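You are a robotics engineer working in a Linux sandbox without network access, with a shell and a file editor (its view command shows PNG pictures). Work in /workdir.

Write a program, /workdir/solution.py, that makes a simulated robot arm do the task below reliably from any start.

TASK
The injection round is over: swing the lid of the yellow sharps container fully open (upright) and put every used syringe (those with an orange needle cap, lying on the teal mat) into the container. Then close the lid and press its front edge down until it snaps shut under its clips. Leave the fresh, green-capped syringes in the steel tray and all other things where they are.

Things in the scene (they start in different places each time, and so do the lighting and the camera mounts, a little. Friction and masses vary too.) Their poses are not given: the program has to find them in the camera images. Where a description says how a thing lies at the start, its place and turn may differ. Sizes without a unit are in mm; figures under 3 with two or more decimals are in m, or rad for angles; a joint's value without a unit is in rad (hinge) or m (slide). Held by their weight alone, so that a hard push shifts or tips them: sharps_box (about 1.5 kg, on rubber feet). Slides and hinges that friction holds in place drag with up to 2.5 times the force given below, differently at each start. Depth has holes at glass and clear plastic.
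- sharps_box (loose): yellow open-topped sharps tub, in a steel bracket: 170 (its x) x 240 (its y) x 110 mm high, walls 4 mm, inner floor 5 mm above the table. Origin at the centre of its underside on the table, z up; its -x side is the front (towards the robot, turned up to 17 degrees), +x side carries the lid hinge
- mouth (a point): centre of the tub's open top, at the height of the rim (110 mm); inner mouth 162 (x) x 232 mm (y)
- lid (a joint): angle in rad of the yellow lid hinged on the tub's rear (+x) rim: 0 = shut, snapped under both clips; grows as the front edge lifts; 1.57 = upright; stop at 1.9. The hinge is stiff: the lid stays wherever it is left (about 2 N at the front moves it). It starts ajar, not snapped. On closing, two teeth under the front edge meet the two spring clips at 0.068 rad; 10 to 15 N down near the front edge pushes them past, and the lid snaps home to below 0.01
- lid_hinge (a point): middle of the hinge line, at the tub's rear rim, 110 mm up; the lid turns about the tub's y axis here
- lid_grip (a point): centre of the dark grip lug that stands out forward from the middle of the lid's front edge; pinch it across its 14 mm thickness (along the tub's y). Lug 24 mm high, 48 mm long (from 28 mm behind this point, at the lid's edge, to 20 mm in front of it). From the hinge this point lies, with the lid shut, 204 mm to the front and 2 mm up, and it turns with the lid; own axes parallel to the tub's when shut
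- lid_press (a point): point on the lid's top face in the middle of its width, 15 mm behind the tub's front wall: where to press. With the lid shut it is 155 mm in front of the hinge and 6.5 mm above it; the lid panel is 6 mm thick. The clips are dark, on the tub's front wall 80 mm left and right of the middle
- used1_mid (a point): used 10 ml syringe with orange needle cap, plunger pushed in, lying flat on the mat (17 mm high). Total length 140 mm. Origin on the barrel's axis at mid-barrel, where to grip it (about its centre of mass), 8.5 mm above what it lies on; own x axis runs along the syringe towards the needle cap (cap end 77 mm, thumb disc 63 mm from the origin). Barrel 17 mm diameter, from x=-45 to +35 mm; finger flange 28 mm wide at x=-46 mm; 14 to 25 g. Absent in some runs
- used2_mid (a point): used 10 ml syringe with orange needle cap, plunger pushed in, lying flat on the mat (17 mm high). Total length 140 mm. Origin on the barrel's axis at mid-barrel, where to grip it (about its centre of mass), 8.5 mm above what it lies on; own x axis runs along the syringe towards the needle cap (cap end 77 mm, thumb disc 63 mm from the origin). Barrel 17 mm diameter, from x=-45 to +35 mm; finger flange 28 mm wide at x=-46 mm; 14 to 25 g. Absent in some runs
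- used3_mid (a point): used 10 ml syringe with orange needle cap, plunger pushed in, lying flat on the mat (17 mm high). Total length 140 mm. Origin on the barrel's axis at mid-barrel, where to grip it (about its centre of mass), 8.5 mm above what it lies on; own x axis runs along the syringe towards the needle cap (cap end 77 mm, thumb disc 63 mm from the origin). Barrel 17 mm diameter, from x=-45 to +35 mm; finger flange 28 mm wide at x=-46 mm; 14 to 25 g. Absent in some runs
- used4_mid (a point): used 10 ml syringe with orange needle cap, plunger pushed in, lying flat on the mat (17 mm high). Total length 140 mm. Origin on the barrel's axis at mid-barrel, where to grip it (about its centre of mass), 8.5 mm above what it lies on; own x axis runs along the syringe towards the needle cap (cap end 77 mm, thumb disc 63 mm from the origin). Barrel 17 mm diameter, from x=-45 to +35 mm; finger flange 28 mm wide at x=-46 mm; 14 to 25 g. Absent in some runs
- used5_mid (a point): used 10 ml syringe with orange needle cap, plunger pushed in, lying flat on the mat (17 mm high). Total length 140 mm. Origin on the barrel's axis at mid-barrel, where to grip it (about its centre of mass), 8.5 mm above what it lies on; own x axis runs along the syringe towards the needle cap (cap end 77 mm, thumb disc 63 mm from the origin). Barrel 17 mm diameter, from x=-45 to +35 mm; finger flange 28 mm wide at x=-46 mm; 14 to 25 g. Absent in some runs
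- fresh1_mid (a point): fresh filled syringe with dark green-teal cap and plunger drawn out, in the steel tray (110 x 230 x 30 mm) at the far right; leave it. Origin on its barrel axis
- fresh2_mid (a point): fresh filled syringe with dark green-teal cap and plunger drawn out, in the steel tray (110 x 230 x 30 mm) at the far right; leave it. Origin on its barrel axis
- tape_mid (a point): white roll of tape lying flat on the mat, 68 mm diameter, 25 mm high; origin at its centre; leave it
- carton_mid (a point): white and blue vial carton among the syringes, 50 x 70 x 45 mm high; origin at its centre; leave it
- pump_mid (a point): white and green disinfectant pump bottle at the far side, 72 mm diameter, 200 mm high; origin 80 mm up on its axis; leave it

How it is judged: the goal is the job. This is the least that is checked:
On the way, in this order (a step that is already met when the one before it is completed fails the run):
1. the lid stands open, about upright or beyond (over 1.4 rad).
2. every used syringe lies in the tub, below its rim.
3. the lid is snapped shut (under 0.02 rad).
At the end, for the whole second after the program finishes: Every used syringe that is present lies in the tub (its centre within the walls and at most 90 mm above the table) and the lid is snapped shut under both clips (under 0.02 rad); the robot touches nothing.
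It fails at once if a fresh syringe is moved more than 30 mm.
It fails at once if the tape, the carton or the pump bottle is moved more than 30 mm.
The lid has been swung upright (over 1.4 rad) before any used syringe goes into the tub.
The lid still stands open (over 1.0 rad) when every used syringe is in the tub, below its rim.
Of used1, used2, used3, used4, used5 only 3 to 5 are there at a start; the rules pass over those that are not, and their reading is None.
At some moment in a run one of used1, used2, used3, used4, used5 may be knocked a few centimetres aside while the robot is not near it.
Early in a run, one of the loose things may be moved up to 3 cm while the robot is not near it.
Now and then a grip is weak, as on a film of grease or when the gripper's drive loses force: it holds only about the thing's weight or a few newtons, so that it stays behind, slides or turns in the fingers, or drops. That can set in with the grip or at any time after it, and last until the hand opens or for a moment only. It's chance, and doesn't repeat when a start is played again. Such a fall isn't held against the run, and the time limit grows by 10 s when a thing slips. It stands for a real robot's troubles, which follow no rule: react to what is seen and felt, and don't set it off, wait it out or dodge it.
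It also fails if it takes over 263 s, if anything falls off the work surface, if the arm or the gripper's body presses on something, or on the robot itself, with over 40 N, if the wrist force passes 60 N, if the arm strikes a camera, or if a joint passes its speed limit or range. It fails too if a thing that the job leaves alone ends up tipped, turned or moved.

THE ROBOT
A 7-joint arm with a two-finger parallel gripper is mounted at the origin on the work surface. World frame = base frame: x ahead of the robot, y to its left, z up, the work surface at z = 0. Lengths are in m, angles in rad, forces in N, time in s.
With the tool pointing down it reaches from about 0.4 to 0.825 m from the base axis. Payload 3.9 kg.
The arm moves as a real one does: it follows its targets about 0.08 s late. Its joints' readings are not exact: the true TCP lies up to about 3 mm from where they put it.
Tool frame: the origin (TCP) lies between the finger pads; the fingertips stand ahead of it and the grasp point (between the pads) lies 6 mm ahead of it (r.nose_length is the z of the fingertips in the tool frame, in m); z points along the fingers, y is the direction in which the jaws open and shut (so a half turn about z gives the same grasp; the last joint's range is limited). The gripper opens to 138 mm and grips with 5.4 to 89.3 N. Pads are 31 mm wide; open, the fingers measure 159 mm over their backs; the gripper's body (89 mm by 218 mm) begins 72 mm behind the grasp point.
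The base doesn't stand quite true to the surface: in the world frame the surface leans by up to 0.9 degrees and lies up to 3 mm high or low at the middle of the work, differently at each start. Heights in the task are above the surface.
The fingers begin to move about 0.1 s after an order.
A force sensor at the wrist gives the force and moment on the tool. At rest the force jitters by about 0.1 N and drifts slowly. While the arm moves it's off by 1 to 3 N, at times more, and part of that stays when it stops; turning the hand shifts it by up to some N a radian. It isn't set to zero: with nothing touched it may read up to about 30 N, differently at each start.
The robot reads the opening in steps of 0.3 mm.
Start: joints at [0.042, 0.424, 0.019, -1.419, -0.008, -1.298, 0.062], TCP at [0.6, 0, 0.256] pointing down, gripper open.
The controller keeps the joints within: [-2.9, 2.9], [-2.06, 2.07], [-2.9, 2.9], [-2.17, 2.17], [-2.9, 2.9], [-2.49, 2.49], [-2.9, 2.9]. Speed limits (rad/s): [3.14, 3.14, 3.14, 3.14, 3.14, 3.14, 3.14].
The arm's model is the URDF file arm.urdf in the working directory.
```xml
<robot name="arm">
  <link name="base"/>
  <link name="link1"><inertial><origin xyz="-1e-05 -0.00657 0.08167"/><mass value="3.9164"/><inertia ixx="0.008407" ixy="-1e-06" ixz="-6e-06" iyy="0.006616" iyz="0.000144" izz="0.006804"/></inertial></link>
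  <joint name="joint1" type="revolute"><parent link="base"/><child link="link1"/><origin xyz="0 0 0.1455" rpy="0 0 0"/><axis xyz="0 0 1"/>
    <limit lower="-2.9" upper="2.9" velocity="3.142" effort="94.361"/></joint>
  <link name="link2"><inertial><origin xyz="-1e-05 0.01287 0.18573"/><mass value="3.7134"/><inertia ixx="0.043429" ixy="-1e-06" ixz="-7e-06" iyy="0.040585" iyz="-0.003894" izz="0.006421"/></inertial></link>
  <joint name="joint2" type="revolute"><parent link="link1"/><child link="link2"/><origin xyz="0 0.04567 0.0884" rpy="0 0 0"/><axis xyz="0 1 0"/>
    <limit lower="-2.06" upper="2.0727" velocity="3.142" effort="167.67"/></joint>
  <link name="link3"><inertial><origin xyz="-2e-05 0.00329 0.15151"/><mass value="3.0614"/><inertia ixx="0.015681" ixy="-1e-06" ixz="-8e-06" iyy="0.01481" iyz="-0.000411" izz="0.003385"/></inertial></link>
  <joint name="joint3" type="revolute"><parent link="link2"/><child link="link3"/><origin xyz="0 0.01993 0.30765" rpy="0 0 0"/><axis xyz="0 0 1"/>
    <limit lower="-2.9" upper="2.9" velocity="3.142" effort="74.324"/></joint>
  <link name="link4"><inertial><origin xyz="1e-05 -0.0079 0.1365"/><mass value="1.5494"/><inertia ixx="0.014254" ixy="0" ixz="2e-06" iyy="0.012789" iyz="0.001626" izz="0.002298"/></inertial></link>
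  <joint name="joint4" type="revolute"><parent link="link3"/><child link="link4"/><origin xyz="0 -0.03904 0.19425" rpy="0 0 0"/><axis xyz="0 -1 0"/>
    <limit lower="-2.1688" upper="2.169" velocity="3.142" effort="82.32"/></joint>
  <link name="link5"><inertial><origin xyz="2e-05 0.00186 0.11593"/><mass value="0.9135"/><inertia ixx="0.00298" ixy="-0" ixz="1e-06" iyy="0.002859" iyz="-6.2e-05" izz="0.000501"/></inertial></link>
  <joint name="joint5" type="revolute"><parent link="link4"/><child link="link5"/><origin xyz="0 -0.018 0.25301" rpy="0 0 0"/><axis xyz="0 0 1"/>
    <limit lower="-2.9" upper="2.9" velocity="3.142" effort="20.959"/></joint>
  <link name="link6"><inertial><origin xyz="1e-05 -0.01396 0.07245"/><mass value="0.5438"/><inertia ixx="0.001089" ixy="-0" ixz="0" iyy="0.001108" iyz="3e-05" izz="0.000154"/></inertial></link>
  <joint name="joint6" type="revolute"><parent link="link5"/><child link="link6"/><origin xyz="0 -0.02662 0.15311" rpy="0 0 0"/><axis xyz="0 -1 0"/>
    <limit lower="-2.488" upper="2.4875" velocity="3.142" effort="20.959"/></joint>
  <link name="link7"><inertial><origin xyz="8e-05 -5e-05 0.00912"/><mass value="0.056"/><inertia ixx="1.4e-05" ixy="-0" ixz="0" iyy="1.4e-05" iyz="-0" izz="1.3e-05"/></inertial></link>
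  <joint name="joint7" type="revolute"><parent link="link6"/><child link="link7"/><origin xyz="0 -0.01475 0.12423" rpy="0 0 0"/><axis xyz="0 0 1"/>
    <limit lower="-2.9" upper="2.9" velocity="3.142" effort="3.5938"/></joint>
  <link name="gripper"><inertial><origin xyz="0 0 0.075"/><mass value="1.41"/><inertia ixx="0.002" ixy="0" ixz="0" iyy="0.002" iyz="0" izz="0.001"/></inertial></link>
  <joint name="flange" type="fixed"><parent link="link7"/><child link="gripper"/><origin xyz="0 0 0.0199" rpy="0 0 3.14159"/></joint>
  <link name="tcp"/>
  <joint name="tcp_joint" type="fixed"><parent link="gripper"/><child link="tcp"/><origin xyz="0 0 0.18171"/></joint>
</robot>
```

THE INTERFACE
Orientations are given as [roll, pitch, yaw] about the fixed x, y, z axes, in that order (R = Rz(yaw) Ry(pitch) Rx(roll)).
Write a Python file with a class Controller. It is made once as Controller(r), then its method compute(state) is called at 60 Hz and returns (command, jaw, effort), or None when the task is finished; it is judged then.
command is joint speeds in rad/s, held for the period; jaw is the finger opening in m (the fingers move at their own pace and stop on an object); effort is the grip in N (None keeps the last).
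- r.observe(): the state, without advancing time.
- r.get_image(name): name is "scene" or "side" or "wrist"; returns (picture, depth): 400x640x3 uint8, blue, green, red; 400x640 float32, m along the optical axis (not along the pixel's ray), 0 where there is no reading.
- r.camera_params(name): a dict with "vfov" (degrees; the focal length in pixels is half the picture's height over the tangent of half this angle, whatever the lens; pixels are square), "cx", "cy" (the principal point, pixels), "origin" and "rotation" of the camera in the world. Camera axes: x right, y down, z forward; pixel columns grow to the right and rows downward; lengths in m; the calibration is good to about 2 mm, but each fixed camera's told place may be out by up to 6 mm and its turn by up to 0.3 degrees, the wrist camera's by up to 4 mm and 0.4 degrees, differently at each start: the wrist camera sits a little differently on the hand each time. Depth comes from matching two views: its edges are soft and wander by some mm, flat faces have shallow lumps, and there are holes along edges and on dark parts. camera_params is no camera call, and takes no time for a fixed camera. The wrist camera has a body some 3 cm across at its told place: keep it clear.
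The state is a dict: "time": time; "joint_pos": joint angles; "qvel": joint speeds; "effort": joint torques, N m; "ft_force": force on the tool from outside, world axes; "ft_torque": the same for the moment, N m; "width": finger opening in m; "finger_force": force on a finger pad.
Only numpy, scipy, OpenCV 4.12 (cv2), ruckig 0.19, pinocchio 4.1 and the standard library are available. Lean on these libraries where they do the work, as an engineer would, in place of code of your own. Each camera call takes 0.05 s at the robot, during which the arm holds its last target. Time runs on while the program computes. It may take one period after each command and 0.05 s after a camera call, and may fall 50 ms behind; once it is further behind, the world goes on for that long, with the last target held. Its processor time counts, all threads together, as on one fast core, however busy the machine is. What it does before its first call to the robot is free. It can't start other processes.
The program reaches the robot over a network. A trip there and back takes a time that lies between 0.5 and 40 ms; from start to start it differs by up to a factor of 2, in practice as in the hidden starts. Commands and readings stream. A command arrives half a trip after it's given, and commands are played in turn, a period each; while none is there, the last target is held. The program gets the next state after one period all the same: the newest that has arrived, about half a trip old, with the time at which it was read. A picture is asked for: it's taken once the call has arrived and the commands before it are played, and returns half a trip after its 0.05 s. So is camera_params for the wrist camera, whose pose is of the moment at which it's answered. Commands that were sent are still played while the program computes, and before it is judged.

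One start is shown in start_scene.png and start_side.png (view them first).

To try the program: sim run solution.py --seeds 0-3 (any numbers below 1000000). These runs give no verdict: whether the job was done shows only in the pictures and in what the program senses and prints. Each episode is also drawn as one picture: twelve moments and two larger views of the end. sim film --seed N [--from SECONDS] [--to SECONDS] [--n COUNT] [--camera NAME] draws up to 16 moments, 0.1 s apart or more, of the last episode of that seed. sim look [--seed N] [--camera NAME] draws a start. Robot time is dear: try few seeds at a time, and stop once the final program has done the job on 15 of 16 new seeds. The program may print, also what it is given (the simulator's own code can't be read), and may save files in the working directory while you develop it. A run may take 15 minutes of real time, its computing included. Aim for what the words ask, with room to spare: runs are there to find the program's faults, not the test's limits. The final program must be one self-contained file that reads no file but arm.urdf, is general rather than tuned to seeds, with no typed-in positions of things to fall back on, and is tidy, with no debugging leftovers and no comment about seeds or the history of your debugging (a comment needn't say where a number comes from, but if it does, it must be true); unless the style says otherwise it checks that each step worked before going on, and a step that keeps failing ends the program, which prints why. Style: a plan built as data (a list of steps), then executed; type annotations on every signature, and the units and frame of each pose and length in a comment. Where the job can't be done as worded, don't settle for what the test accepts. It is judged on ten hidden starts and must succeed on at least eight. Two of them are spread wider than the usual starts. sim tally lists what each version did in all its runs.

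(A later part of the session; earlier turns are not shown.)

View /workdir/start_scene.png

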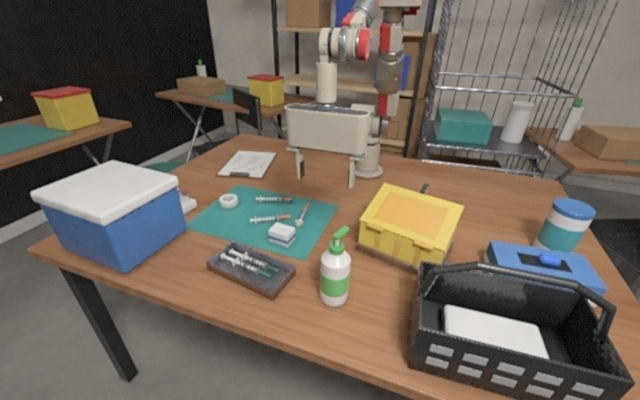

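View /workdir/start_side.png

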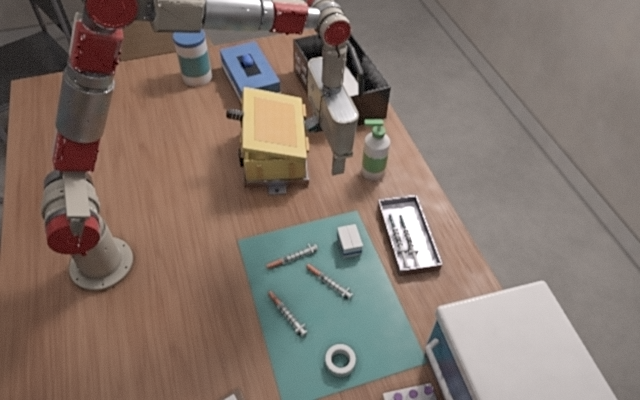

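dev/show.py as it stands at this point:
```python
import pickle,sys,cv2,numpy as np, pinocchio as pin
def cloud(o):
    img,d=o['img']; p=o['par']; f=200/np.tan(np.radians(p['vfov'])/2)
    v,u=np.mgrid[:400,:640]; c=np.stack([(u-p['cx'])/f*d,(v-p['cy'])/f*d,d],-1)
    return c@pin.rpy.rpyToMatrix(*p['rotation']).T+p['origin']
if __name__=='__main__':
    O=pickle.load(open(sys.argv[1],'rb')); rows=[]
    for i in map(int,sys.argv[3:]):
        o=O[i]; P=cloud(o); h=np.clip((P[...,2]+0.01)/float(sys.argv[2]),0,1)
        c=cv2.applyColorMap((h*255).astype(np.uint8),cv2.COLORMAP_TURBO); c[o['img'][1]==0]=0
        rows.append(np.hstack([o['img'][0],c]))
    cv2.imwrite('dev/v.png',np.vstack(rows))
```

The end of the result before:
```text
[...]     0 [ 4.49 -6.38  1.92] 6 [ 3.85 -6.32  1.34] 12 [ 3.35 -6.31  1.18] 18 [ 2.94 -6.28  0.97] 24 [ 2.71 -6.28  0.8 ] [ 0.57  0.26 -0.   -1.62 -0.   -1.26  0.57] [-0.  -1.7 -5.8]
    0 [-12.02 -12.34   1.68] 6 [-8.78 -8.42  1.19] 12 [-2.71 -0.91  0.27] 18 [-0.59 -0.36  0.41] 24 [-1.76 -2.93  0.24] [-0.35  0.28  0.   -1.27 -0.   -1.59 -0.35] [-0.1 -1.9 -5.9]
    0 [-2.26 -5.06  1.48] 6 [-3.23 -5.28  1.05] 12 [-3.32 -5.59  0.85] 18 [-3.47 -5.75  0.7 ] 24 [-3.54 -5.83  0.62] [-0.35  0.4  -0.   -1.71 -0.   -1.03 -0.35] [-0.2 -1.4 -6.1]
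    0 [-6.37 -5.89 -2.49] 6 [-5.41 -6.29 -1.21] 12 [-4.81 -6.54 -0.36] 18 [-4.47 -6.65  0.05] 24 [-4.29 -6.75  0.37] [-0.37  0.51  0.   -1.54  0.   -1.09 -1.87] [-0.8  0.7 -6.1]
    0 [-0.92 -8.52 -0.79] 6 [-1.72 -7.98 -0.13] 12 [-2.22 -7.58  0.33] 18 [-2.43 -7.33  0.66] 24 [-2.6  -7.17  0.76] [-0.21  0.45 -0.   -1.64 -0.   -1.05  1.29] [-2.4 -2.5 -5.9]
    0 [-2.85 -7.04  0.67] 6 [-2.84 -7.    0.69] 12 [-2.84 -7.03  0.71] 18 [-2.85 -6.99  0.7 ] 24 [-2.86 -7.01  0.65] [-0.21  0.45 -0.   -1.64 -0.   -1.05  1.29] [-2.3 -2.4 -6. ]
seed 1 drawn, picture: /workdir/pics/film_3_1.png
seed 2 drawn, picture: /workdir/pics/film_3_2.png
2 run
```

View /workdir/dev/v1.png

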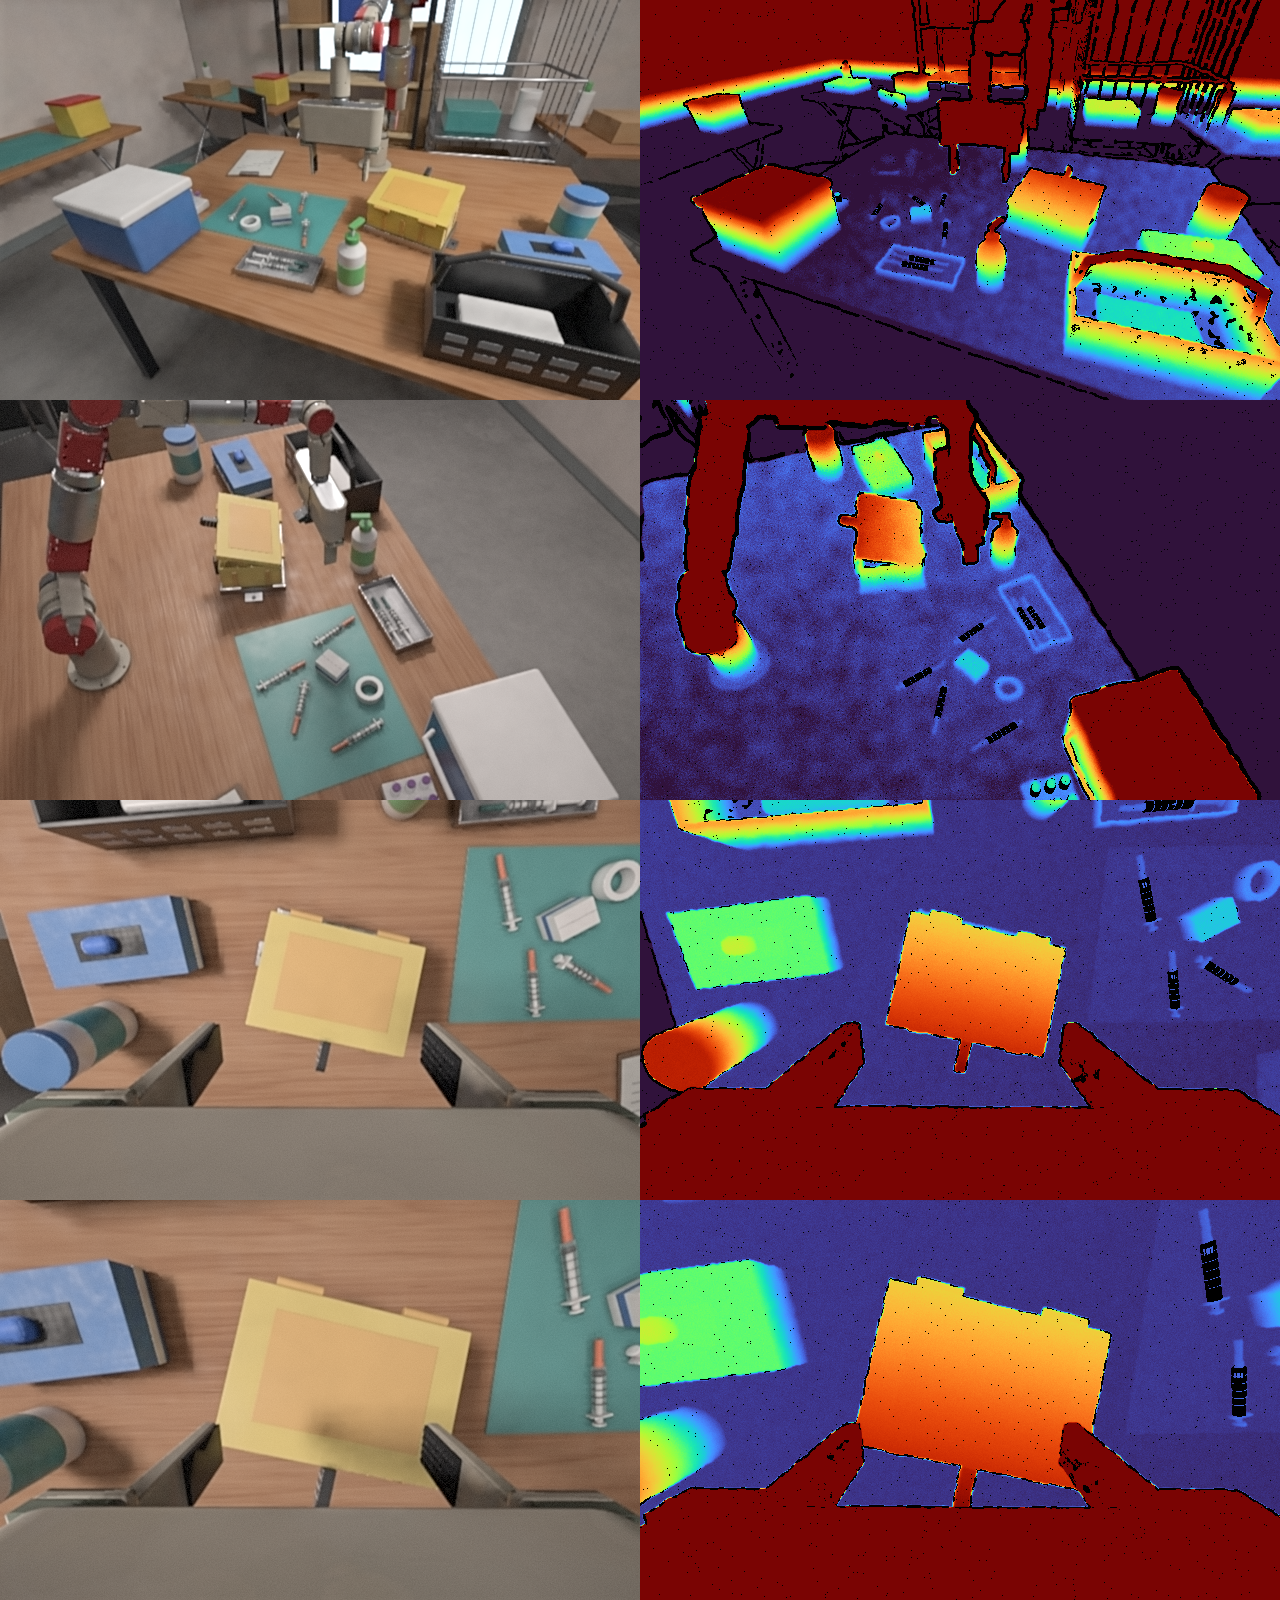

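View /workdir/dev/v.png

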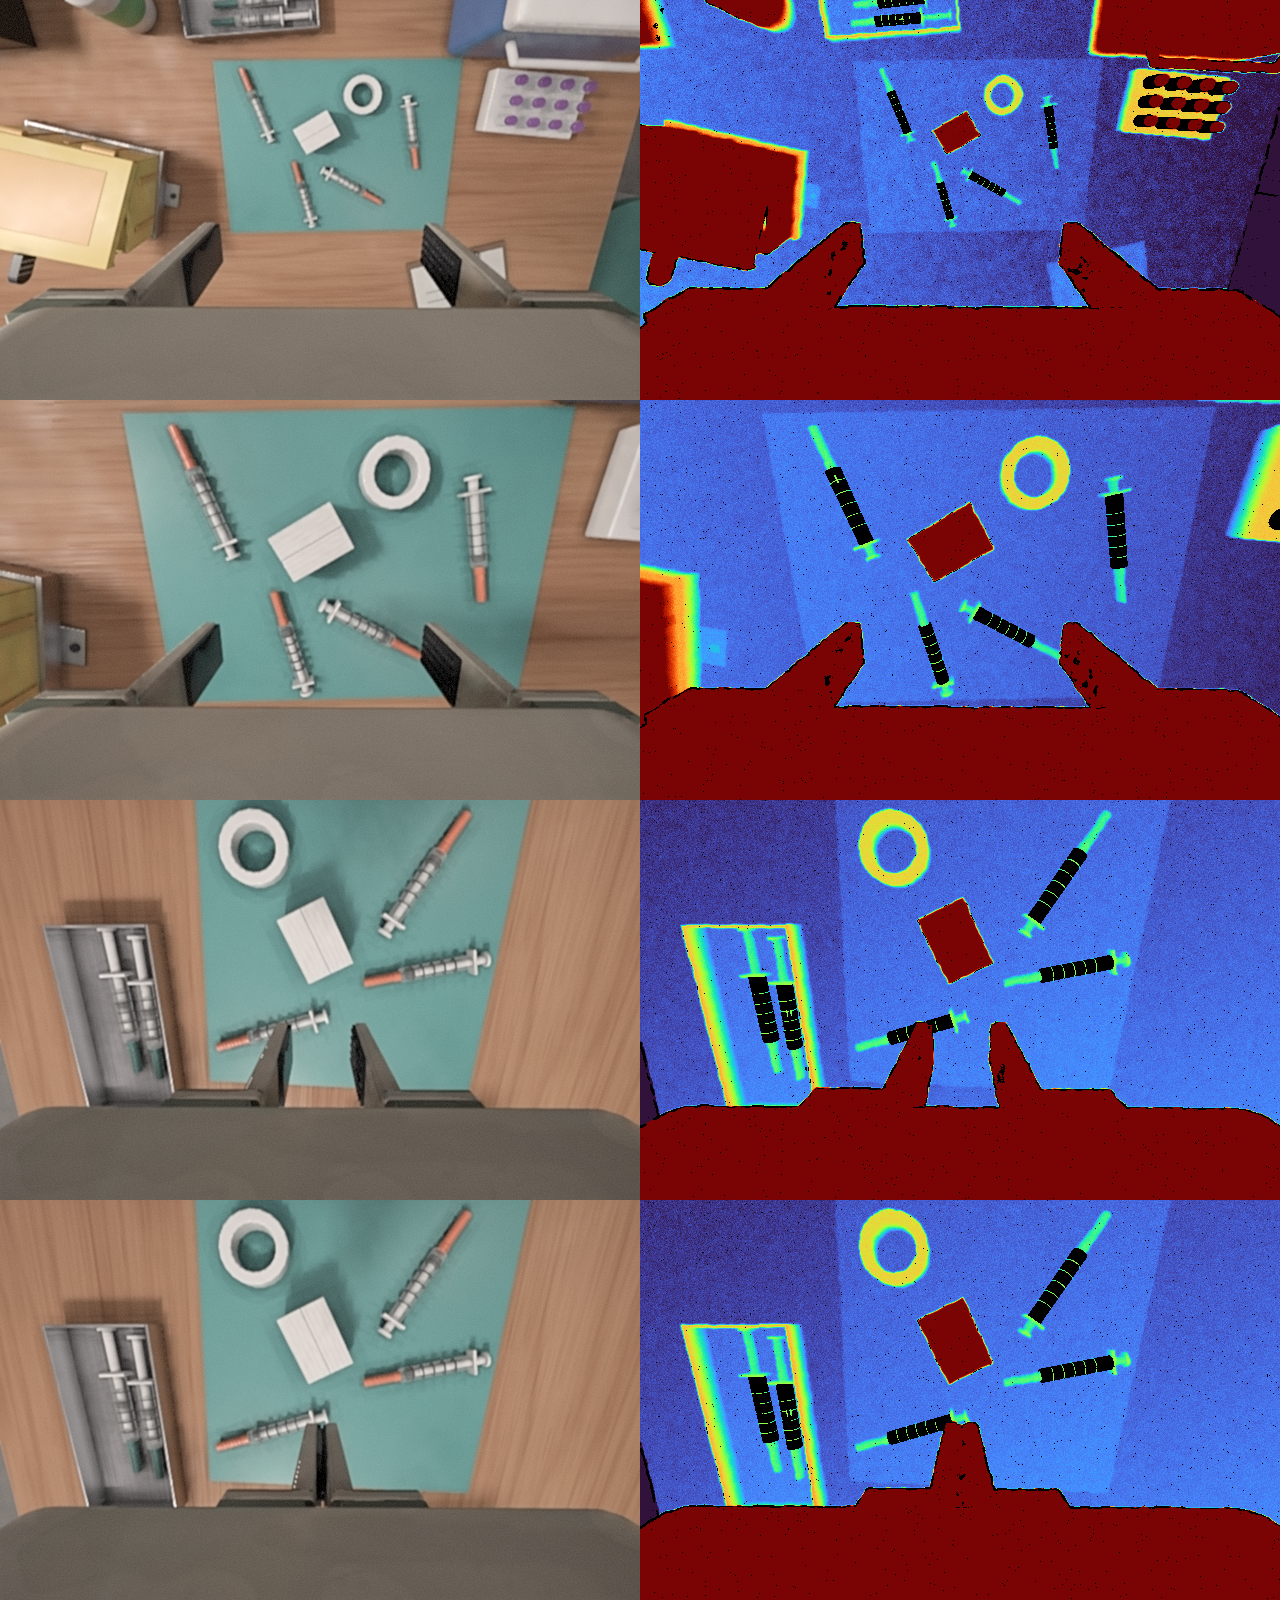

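```bash
cd /workdir; cat > dev/a1.py <<'E'
import sys; sys.path.insert(0,'dev')
from show import *
np.set_printoptions(precision=2,suppress=True,linewidth=150)
m=pin.buildModelFromUrdf('arm.urdf'); d=m.createData()
def fk(q):
    pin.framesForwardKinematics(m,d,np.array(q)); return d.oMf[m.getFrameId('tcp')].copy()
for f in ('p0','p1'):
    O=pickle.load(open(f'dev/data/{f}.pkl','rb'))
    for i,o in enumerate(O):
        if o['name']!='wrist': continue
        T=fk(o['q']); p=o['par']
        print(i,1000*T.rotation.T@(p['origin']-T.translation),np.degrees(pin.rpy.matrixToRpy(T.rotation.T@pin.rpy.rpyToMatrix(*p['rotation']))),o['w'],p['vfov'],p['cx'],p['cy'])
    ims=[]
    for i in (3,8,9):
        o=O[i];T=fk(o['q']); P=(cloud(o)-T.translation)@T.rotation*1000; P=P[(o['img'][1]>0)&(P[...,2]<40)]
        im=np.zeros((500,1300,3),np.uint8)
        for g in range(-120,121,10):
            c=(90,90,90) if g%50==0 else (40,40,40)
            cv2.line(im,(500+4*g,0),(500+4*g,500),c); cv2.line(im,(0,400+4*g),(1300,400+4*g),c)
        for x,y,z in P:
            cv2.circle(im,(int(500+4*y),int(400+4*z)),1,(0,255,0) if x<25 else (0,0,255),-1); cv2.circle(im,(int(1100+4*x),int(400+4*z)),1,(255,255,0),-1)
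        ims.append(im)
        for lo in (-50,-40,-30,-20,-10,0,10):
            Q=P[(P[:,2]>lo)&(P[:,2]<lo+10)]
            L=Q[Q[:,1]<0];R=Q[Q[:,1]>0]
            if len(L) and len(R): print('  z',lo,np.percentile(L[:,1],[2,98]),np.percentile(R[:,1],[2,98]),'x',np.percentile(Q[:,0],[2,50,90]))
        print('tip',np.percentile(P[P[:,2]>0][:,2],[95,99]))
    cv2.imwrite(f'dev/v{f}.png',np.vstack(ims))
E
python dev/a1.py
```

View /workdir/dev/vp0.png

View /workdir/pics/film_3_1.png

```text
2 [  79.81   -2.37 -162.02] [-15.6   -0.01  89.93] 0.13755 70.88561265274706 318.4789380002507 196.09647605056844
3 [  79.84   -1.51 -161.95] [-15.6   -0.01  90.  ] 0.13755 70.88561265274706 318.4789380002507 196.09647605056844
4 [  79.77   -1.64 -161.84] [-15.61  -0.    89.99] 0.13755 70.88561265274706 318.4789380002507 196.09647605056844
5 [  79.73   -1.65 -161.95] [-15.61   0.01  90.  ] 0.13755 70.88561265274706 318.4789380002507 196.09647605056844
6 [  79.78   -1.63 -161.88] [-15.61  -0.    89.99] 0.13755 70.88561265274706 318.4789380002507 196.09647605056844
7 [  79.82   -1.63 -161.93] [-15.61  -0.    89.98] 0.13755 70.88561265274706 318.4789380002507 196.09647605056844
8 [  79.76   -1.65 -161.89] [-15.61  -0.01  89.98] 0.040086000000000004 70.88561265274706 318.4789380002507 196.09647605056844
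9 [  79.77   -1.67 -161.87] [-15.61  -0.    89.99] 0.000524 70.88561265274706 318.4789380002507 196.09647605056844
  z -50 [-85.58 -68.91] [ 69.6  108.35] x [-9.58  5.23 11.51]
  z -40 [-88.4  -68.32] [68.57 81.32] x [-16.13   0.74  11.28]
  z -30 [-93.52 -68.13] [68.26 81.08] x [-16.57   2.94  11.36]
  z -20 [-82.93 -67.81] [68.39 80.07] x [-18.01   3.56  11.31]
  z -10 [-91.73 -67.97] [68.38 79.27] x [-21.57   2.74  11.24]
  z 0 [-84.09 -68.22] [68.43 82.14] x [-21.06   1.48  11.15]
  z 10 [-83.52 -68.48] [68.67 87.41] x [-34.11   2.83  10.91]
tip [25.82 35.92]
  z -50 [-106.61  -22.82] [22.06 97.26] x [-9.86 10.6  11.68]
  z -40 [-33.05 -19.97] [20.03 34.63] x [-15.81   3.76  11.36]
  z -30 [-38.89 -19.73] [19.58 40.61] x [-20.3   10.27  11.45]
  z -20 [-37.9  -19.68] [19.7  39.23] x [-27.1   10.18  11.4 ]
  z -10 [-33.58 -19.68] [19.9  40.38] x [-28.49  10.28  11.22]
  z 0 [-31.01 -19.68] [19.89 47.67] x [-37.95  10.43  11.4 ]
  z 10 [-98.46 -19.76] [20.41 59.27] x [-41.09  10.1   11.48]
tip [33.13 38.96]
  z -50 [-53.27  -3.26] [  2.38 130.61] x [-8.59 11.23 11.76]
  z -40 [-26.1   -0.32] [ 0.16 11.21] x [-15.42   7.54  11.63]
  z -30 [-23.41  -0.3 ] [ 0.2  14.75] x [-21.04  11.12  11.74]
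  z -20 [-12.56  -0.22] [ 0.35 12.34] x [-27.1   10.99  11.53]
  z -10 [-12.91  -0.14] [ 0.46 10.87] x [-3.25 10.85 11.62]
  z 0 [-56.59  -0.08] [  0.57 172.65] x [-45.41  11.03  11.73]
  z 10 [-29.36  -0.62] [  0.13 161.11] x [-53.73  10.93  11.72]
tip [26.89 36.69]
2 [  79.82   -1.64 -162.01] [-15.6   -0.    89.99] 0.13755 70.88561265274706 318.4789380002507 196.09647605056844
3 [  79.83   -1.52 -161.94] [-15.6  -0.   90. ] 0.13755 70.88561265274706 318.4789380002507 196.09647605056844
4 [  79.75   -1.65 -161.81] [-15.62  -0.    89.99] 0.13755 70.88561265274706 318.4789380002507 196.09647605056844
5 [  79.49   -1.22 -161.87] [-15.63  -0.    90.06] 0.13755 70.88561265274706 318.4789380002507 196.09647605056844
6 [  79.81   -1.71 -161.87] [-15.61  -0.    89.99] 0.13755 70.88561265274706 318.4789380002507 196.09647605056844
7 [  79.74   -1.61 -161.94] [-15.62   0.01  89.99] 0.13755 70.88561265274706 318.4789380002507 196.09647605056844
8 [  79.82   -1.64 -161.9 ] [-15.61  -0.    89.98] 0.040086000000000004 70.88561265274706 318.4789380002507 196.09647605056844
9 [  79.82   -1.64 -161.87] [-15.61   0.    89.99] 0.000524 70.88561265274706 318.4789380002507 196.09647605056844
  z -50 [-86.01 -73.61] [64.36 83.09] x [-8.16  7.06 13.27]
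  z -40 [-83.53 -71.16] [65.06 79.89] x [-13.91   3.15  12.79]
  z -30 [-83.27 -70.9 ] [64.73 80.42] x [-15.48   3.88  13.17]
  z -20 [-87.95 -70.83] [65.   76.51] x [-17.44   3.6   13.03]
  z -10 [-83.19 -71.03] [64.78 74.71] x [-17.03   4.02  12.93]
  z 0 [-92.47 -71.19] [64.66 80.28] x [-16.57   3.71  12.58]
  z 10 [-145.96  -71.64] [65.29 78.01] x [-47.97   1.19  12.17]
tip [20.   34.19]
  z -50 [-39.02 -25.64] [18.89 60.61] x [-7.76 12.25 13.37]
  z -40 [-37.82 -22.91] [16.51 31.3 ] x [-13.8    5.03  13.08]
  z -30 [-39.9  -22.82] [16.21 32.08] x [-18.89  11.98  13.31]
  z -20 [-41.61 -22.74] [16.29 50.2 ] x [-18.79  11.84  13.22]
  z -10 [-44.55 -22.62] [16.34 41.38] x [-28.21  11.67  13.03]
  z 0 [-34.92 -22.71] [16.56 65.32] x [-30.95  11.69  12.92]
  z 10 [-87.15 -22.85] [17.22 86.22] x [-45.91   7.81  12.5 ]
tip [29.   36.73]
  z -50 [-97.46  -0.42] [  0.03 117.54] x [-7.57 12.8  13.41]
  z -40 [-14.52  -0.85] [ 0.14 15.23] x [-13.61   9.98  13.06]
  z -30 [-36.32  -0.28] [ 0.24 53.94] x [-15.16  12.74  13.38]
  z -20 [-19.16  -0.2 ] [ 0.36 11.33] x [-4.85 12.65 13.22]
  z -10 [-20.93  -0.12] [ 0.48 62.34] x [-23.99  12.48  13.08]
  z 0 [-19.16  -0.04] [ 0.56 12.29] x [-10.96  12.58  13.18]
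  z 10 [-75.32  -1.02] [  0.08 216.93] x [-56.43  11.11  12.75]
tip [30.77 38.57]
```

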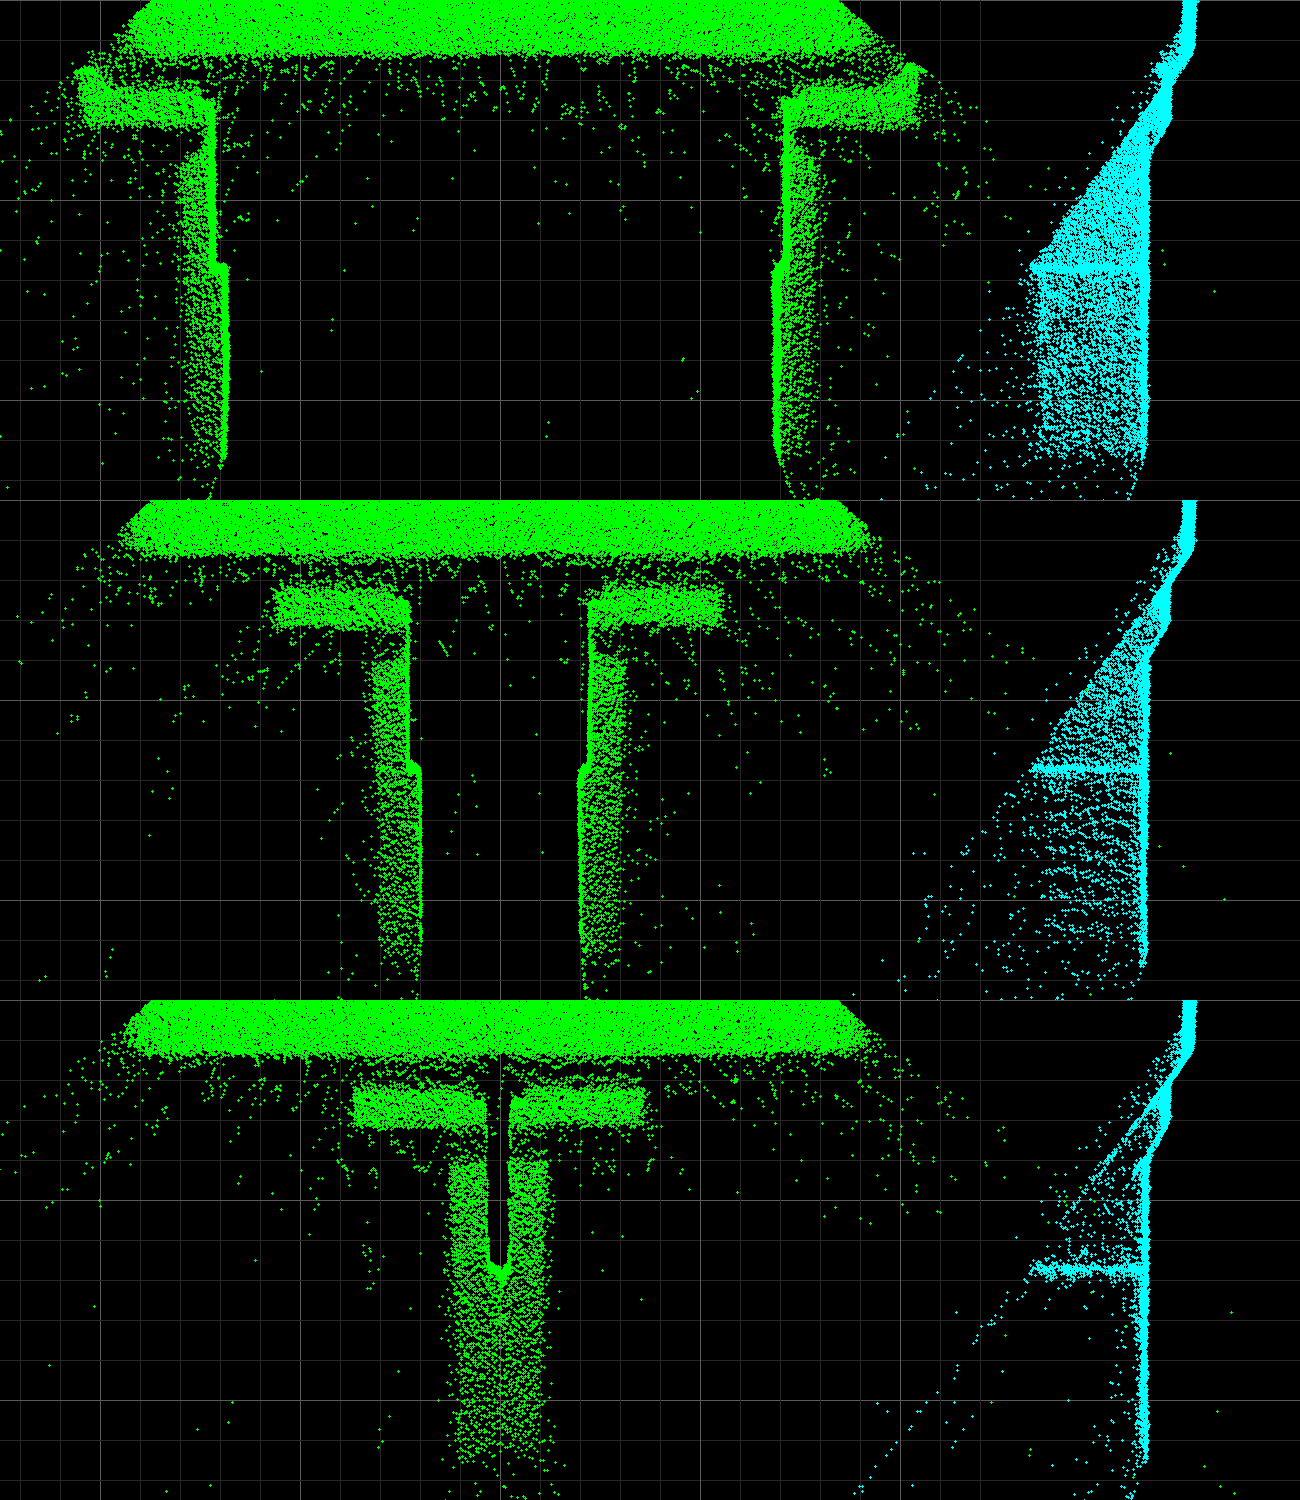

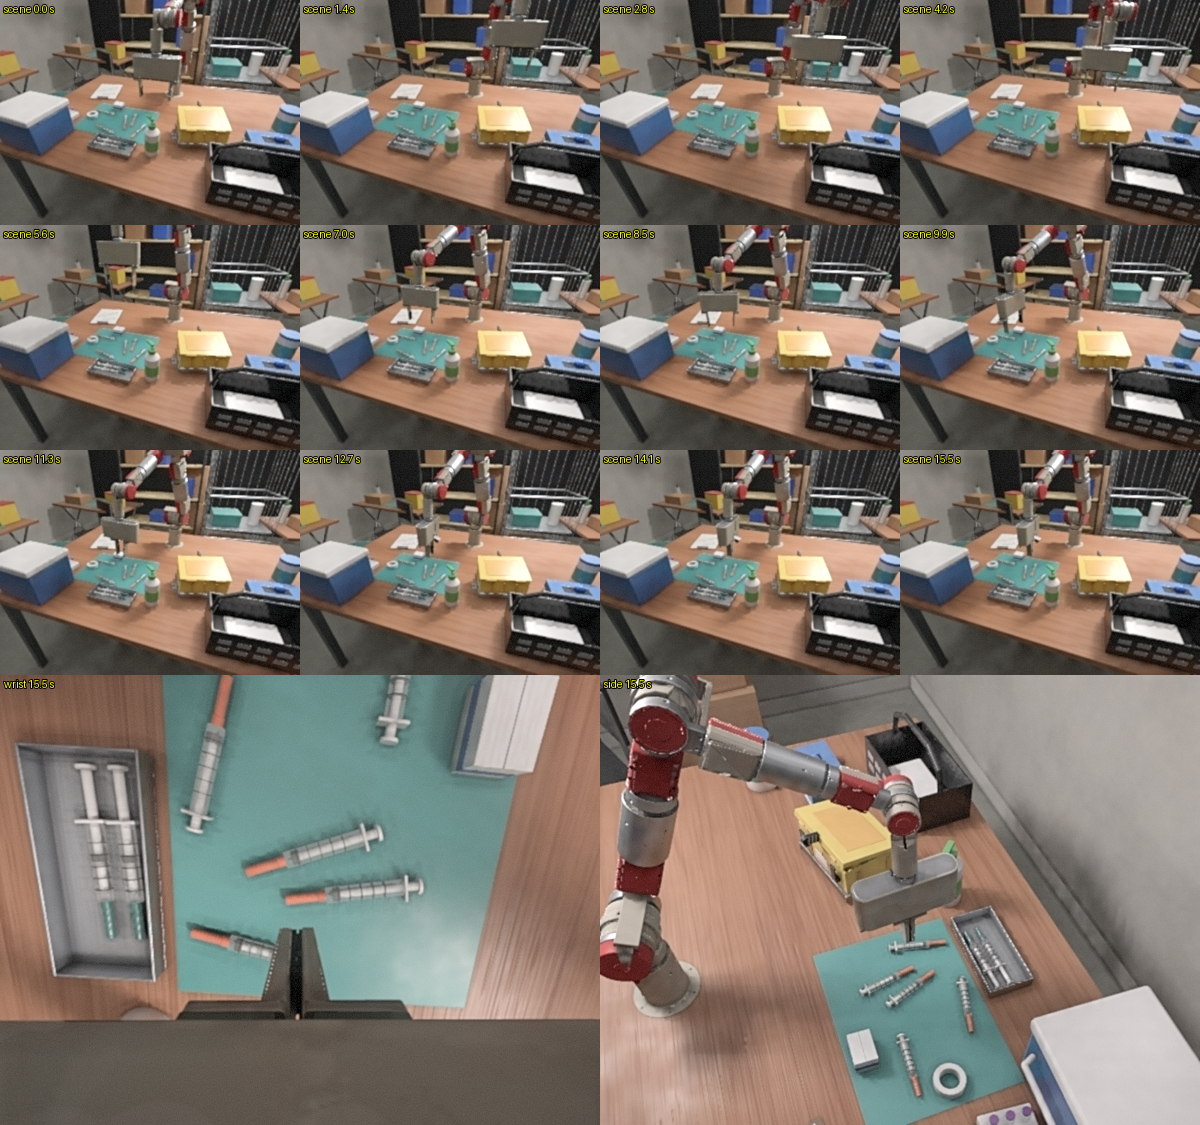

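```bash
cd /workdir; cat > dev/a2.py <<'E'
import sys; sys.path.insert(0,'dev')
from show import *
np.set_printoptions(precision=3,suppress=True,linewidth=150)
def plane(P,tols):
    k=np.ones(len(P),bool)
    for t in tols:
        A=np.c_[P[:,:2],np.ones(len(P))]; c=np.linalg.lstsq(A[k],P[k,2],rcond=None)[0]; r=P[:,2]-A@c; k=abs(r)<t
    return c,r[k].std()
ims=[];crops=[]
for f in ('p0','p1'):
    O=pickle.load(open(f'dev/data/{f}.pkl','rb'))
    for i,o in enumerate(O):
        P=cloud(o); ok=o['img'][1]>0
        c,s=plane(P[ok&(abs(P[...,2])<.02)&(P[...,0]>.2)&(P[...,0]<.9)][::5],(.01,.005,.003,.002)); print(i,o['name'],c*1000,c@[.55,0,1]*1000,s*1000)
    o=O[3];P=cloud(o);ok=(o['img'][1]>0.2)&(P[...,2]>.1)&(P[...,2]<.22)&(abs(P[...,1]-.25)<.2)&(abs(P[...,0]-.55)<.2)
    Q=P[ok];c,s=plane(Q,(.01,.005,.002,.002)); print('lid',c,s)
    n=np.array([-c[0],-c[1],1]);n/=np.linalg.norm(n); ex=np.array([1,0,c[0]]);ex/=np.linalg.norm(ex);ey=np.cross(n,ex)
    L=(Q-[.55,.25,c@[.55,.25,1]])@np.array([ex,ey,n]).T*1000
    im=np.zeros((640,640),np.uint8)
    k=abs(L[:,2])<3
    for x,y,z in L[k]: cv2.circle(im,(int(320-2*y),int(320-2*x)),2,255,-1)
    im2=cv2.morphologyEx(im,cv2.MORPH_OPEN,cv2.getStructuringElement(2,(101,101)))
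    rc=cv2.minAreaRect(cv2.findNonZero(im2)); print(rc)
    a=np.radians(rc[2] if rc[2]<45 else rc[2]-90); R=np.array([[np.cos(a),-np.sin(a)],[np.sin(a),np.cos(a)]])
    L[:,:2]=(L[:,:2]-[(320-rc[0][1])/2,(320-rc[0][0])/2])@R.T
    im=np.zeros((640,640,3),np.uint8)
    for g in range(-150,151,10):
        cc=(110,110,110) if g%50==0 else (40,40,40)
        cv2.line(im,(320+2*g,0),(320+2*g,640),cc); cv2.line(im,(0,320+2*g),(640,320+2*g),cc)
    for x,y,z in L: cv2.circle(im,(int(320-2*y),int(320-2*x)),1,(0,255,0) if abs(z)<2 else (0,0,255) if z>0 else (255,0,0),-1)
    k=abs(L[:,2])<3
    print('x',np.percentile(L[k&(abs(L[:,1])>15)&(abs(L[:,1])<40),0],[0.2,99.8]),'y',np.percentile(L[k,1],[0.2,99.8]),'lug',np.percentile(L[L[:,0]<-100],[1,50,99],axis=0))
    ims.append(im)
    o=O[6];hsv=cv2.cvtColor(o['img'][0],cv2.COLOR_BGR2HSV);P=cloud(o)
    k=(P[...,2]>.008)&(P[...,2]<.02)&(hsv[...,1]>90)&((hsv[...,0]<20)|(hsv[...,0]>170))&(o['img'][1]>0)
    print('cap',np.percentile(hsv[k],[5,50,95],axis=0))
    k=(abs(P[...,2])<.003)&(hsv[...,0]<30)&(o['img'][1]>0);print('wood',np.percentile(hsv[k],[5,50,95],axis=0))
    k=(abs(P[...,2])<.008)&(hsv[...,0]>60)&(o['img'][1]>0);print('mat',np.percentile(hsv[k],[5,50,95],axis=0),np.percentile(P[k],[1,99],axis=0))
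    for j in (0,1,3):
        o=O[j];hsv=cv2.cvtColor(o['img'][0],cv2.COLOR_BGR2HSV);P=cloud(o)
        k=(P[...,2]>.06)&(P[...,2]<.2)&(abs(P[...,1]-.25)<.15)&(abs(P[...,0]-.55)<.12)&(o['img'][1]>0)
        print('box',np.percentile(hsv[k],[10,50,90],axis=0).ravel(),np.median(P[k],0))
o=pickle.load(open('dev/data/p0.pkl','rb'))[8]
c=cv2.resize(o['img'][0][130:210,350:510],None,fx=4,fy=4,interpolation=0);h=cloud(o)[130:210,350:510,2]
hc=cv2.applyColorMap((np.clip(h/.025,0,1)*255).astype(np.uint8),cv2.COLORMAP_TURBO);hc[o['img'][1][130:210,350:510]==0]=0
cv2.imwrite('dev/v.png',np.vstack([np.hstack(ims),np.hstack([c,cv2.resize(hc,None,fx=4,fy=4,interpolation=0)])]))
E
python dev/a2.py
```

View /workdir/dev/v.png

```text
0 scene [ 1.632 14.928 -3.923] -3.0260459885656235 1.0484365632074184
1 side [ 8.454 11.281 -2.418] 2.232178241669224 1.1197208971619161
2 wrist [-2.08   2.652 -1.237] -2.380903527074249 0.9726810024492025
3 wrist [ 1.618  1.661 -1.846] -0.9561034878462492 0.9812666850397109
4 wrist [ 1.615  1.29  -1.576] -0.6877110890769117 0.9377274979005076
5 wrist [-0.732  5.585 -3.651] -4.053593622832814 1.0265978802695859
6 wrist [-0.969  6.132 -2.501] -3.033884903201576 1.048781437709668
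7 wrist [ 2.157 12.323 -2.799] -1.6120650365902394 1.0809814593037745
8 wrist [-4.139  9.866  0.073] -2.203731975161904 1.1039884290765591
9 wrist [-4.091 10.013  0.087] -2.162642036264265 1.1011090340806693
10 side [ 8.711 11.152 -2.475] 2.3160227139622442 1.1274780013883425
11 scene [ 0.887 14.674 -3.297] -2.8087524264124135 1.0519470512186064
lid [-0.297  0.078  0.263] 0.0008727090203113687
Traceback (most recent call last):
  File "/workdir/dev/a2.py", line 23, in <module>
    rc=cv2.minAreaRect(cv2.findNonZero(im2)); print(rc)
cv2.error: OpenCV(4.12.0) /io/opencv/modules/imgproc/src/convhull.cpp:143: error: (-215:Assertion failed) total >= 0 && (depth == CV_32F || depth == CV_32S) in function 'convexHull'
```

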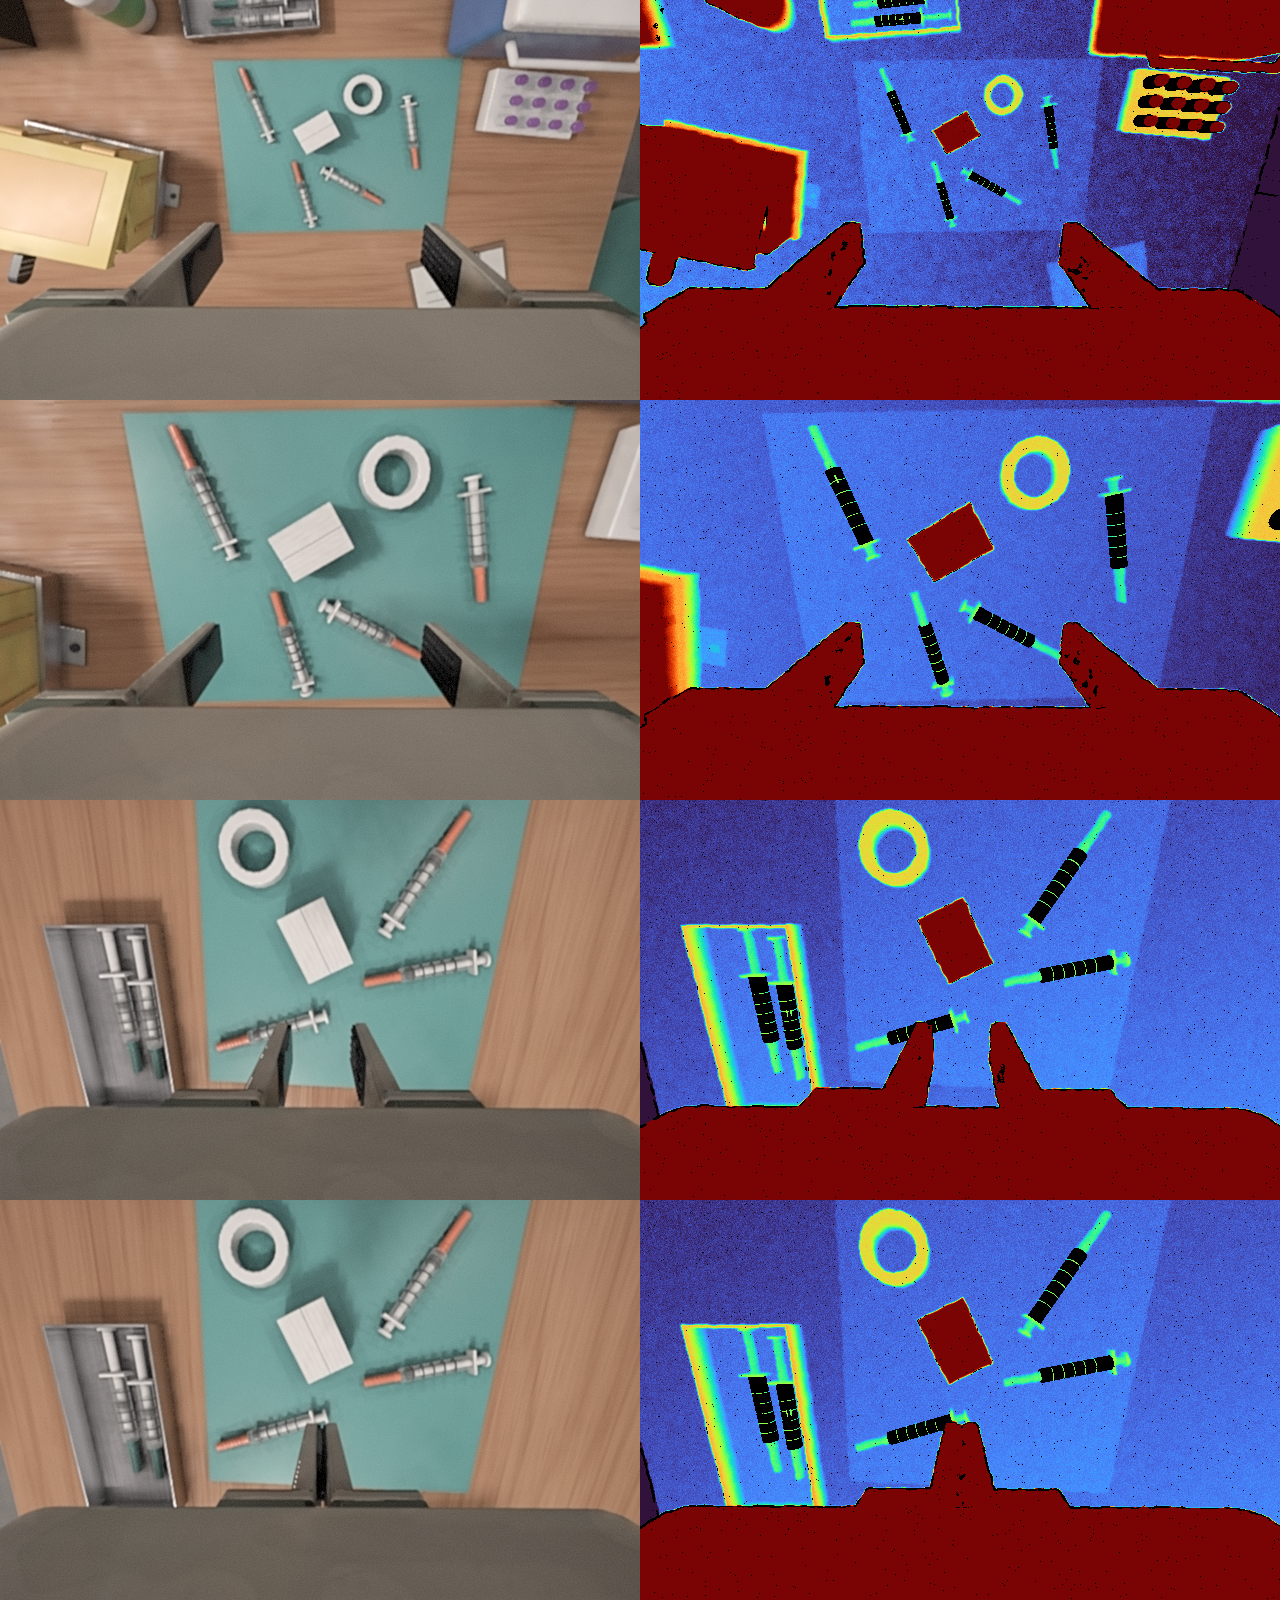

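```bash
cd /workdir; sed -i 's/    im2=cv2.morphologyEx(im,/    im=cv2.morphologyEx(im,cv2.MORPH_CLOSE,np.ones((11,11),np.uint8));im2=cv2.morphologyEx(im,/' dev/a2.py; python dev/a2.py | grep -v '^[0-9]'
```

View /workdir/dev/v.png

```text
lid [-0.297  0.078  0.263] 0.0008727090203113687
((382.5, 459.0), (360.0, 513.0), 90.0)
x [-115.532   85.148] y [-136.326  127.026] lug [[-138.203 -112.529  -27.713]
 [-111.673  -51.779   -0.019]
 [-100.195   31.186    8.705]]
cap [[  6.   96.   77. ]
 [ 11.  114.  113. ]
 [ 12.  126.  221.8]]
wood [[  9.  17.  75.]
 [ 11.  85. 169.]
 [ 14. 117. 192.]]
mat [[ 84.  45. 108.]
 [ 86.  72. 153.]
 [ 87.  83. 170.]] [[ 0.348 -0.486 -0.006]
 [ 0.679 -0.034  0.   ]]
box [ 19. 128. 124.  20. 138. 220.  23. 171. 226.] [0.52  0.238 0.126]
box [ 16.  88. 201.  17.  97. 217.  21. 103. 222.] [0.487 0.214 0.14 ]
box [ 17. 102. 212.  17. 111. 220.  21. 114. 225.] [0.489 0.233 0.135]
lid [-0.204 -0.058  0.255] 0.0008563858281739607
((319.3740539550781, 362.6285400390625), (367.3094482421875, 490.5240783691406), 74.56827545166016)
x [-90.     80.827] y [-225.287  120.675] lug [[-184.539 -110.025  -46.624]
 [-118.964   -1.155    6.466]
 [-100.35     7.505    9.083]]
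cap [[  6.  94.  90.]
 [  7. 107. 181.]
 [ 11. 117. 226.]]
wood [[  9.  70. 105.]
 [ 10.  96. 168.]
 [ 11. 110. 197.]]
mat [[ 84.  35. 108.]
 [ 87.  67. 148.]
 [ 88.  77. 181.]] [[ 0.352 -0.48  -0.002]
 [ 0.68  -0.03   0.006]]
box [ 18.  22. 123.  20.  99. 247.  30. 169. 255.] [0.57  0.248 0.122]
box [ 17.  95. 115.  20. 110. 216.  22. 126. 224.] [0.52  0.19  0.127]
box [ 17. 102. 219.  18. 109. 225.  21. 113. 230.] [0.529 0.242 0.133]
```

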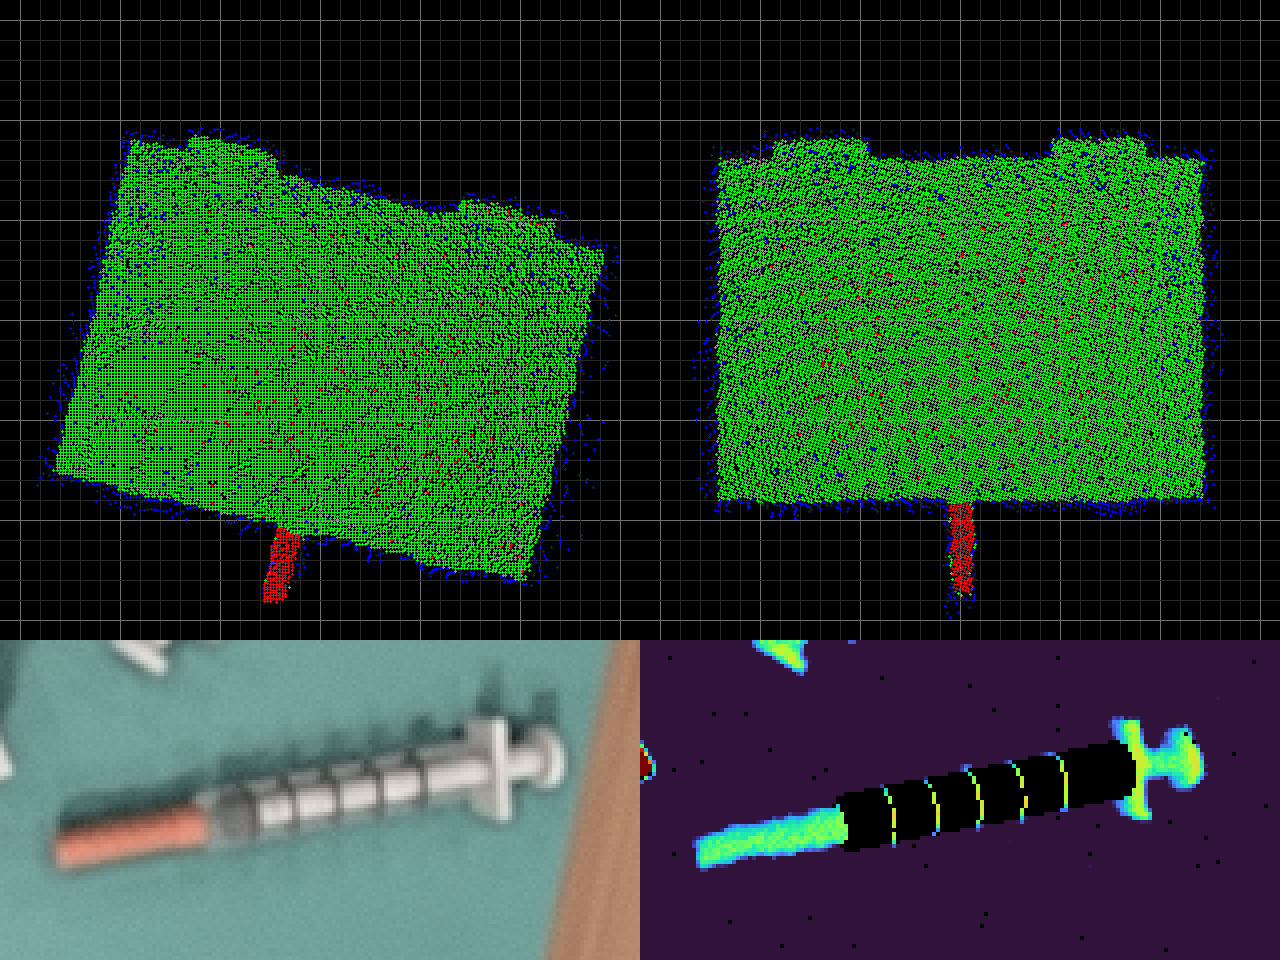

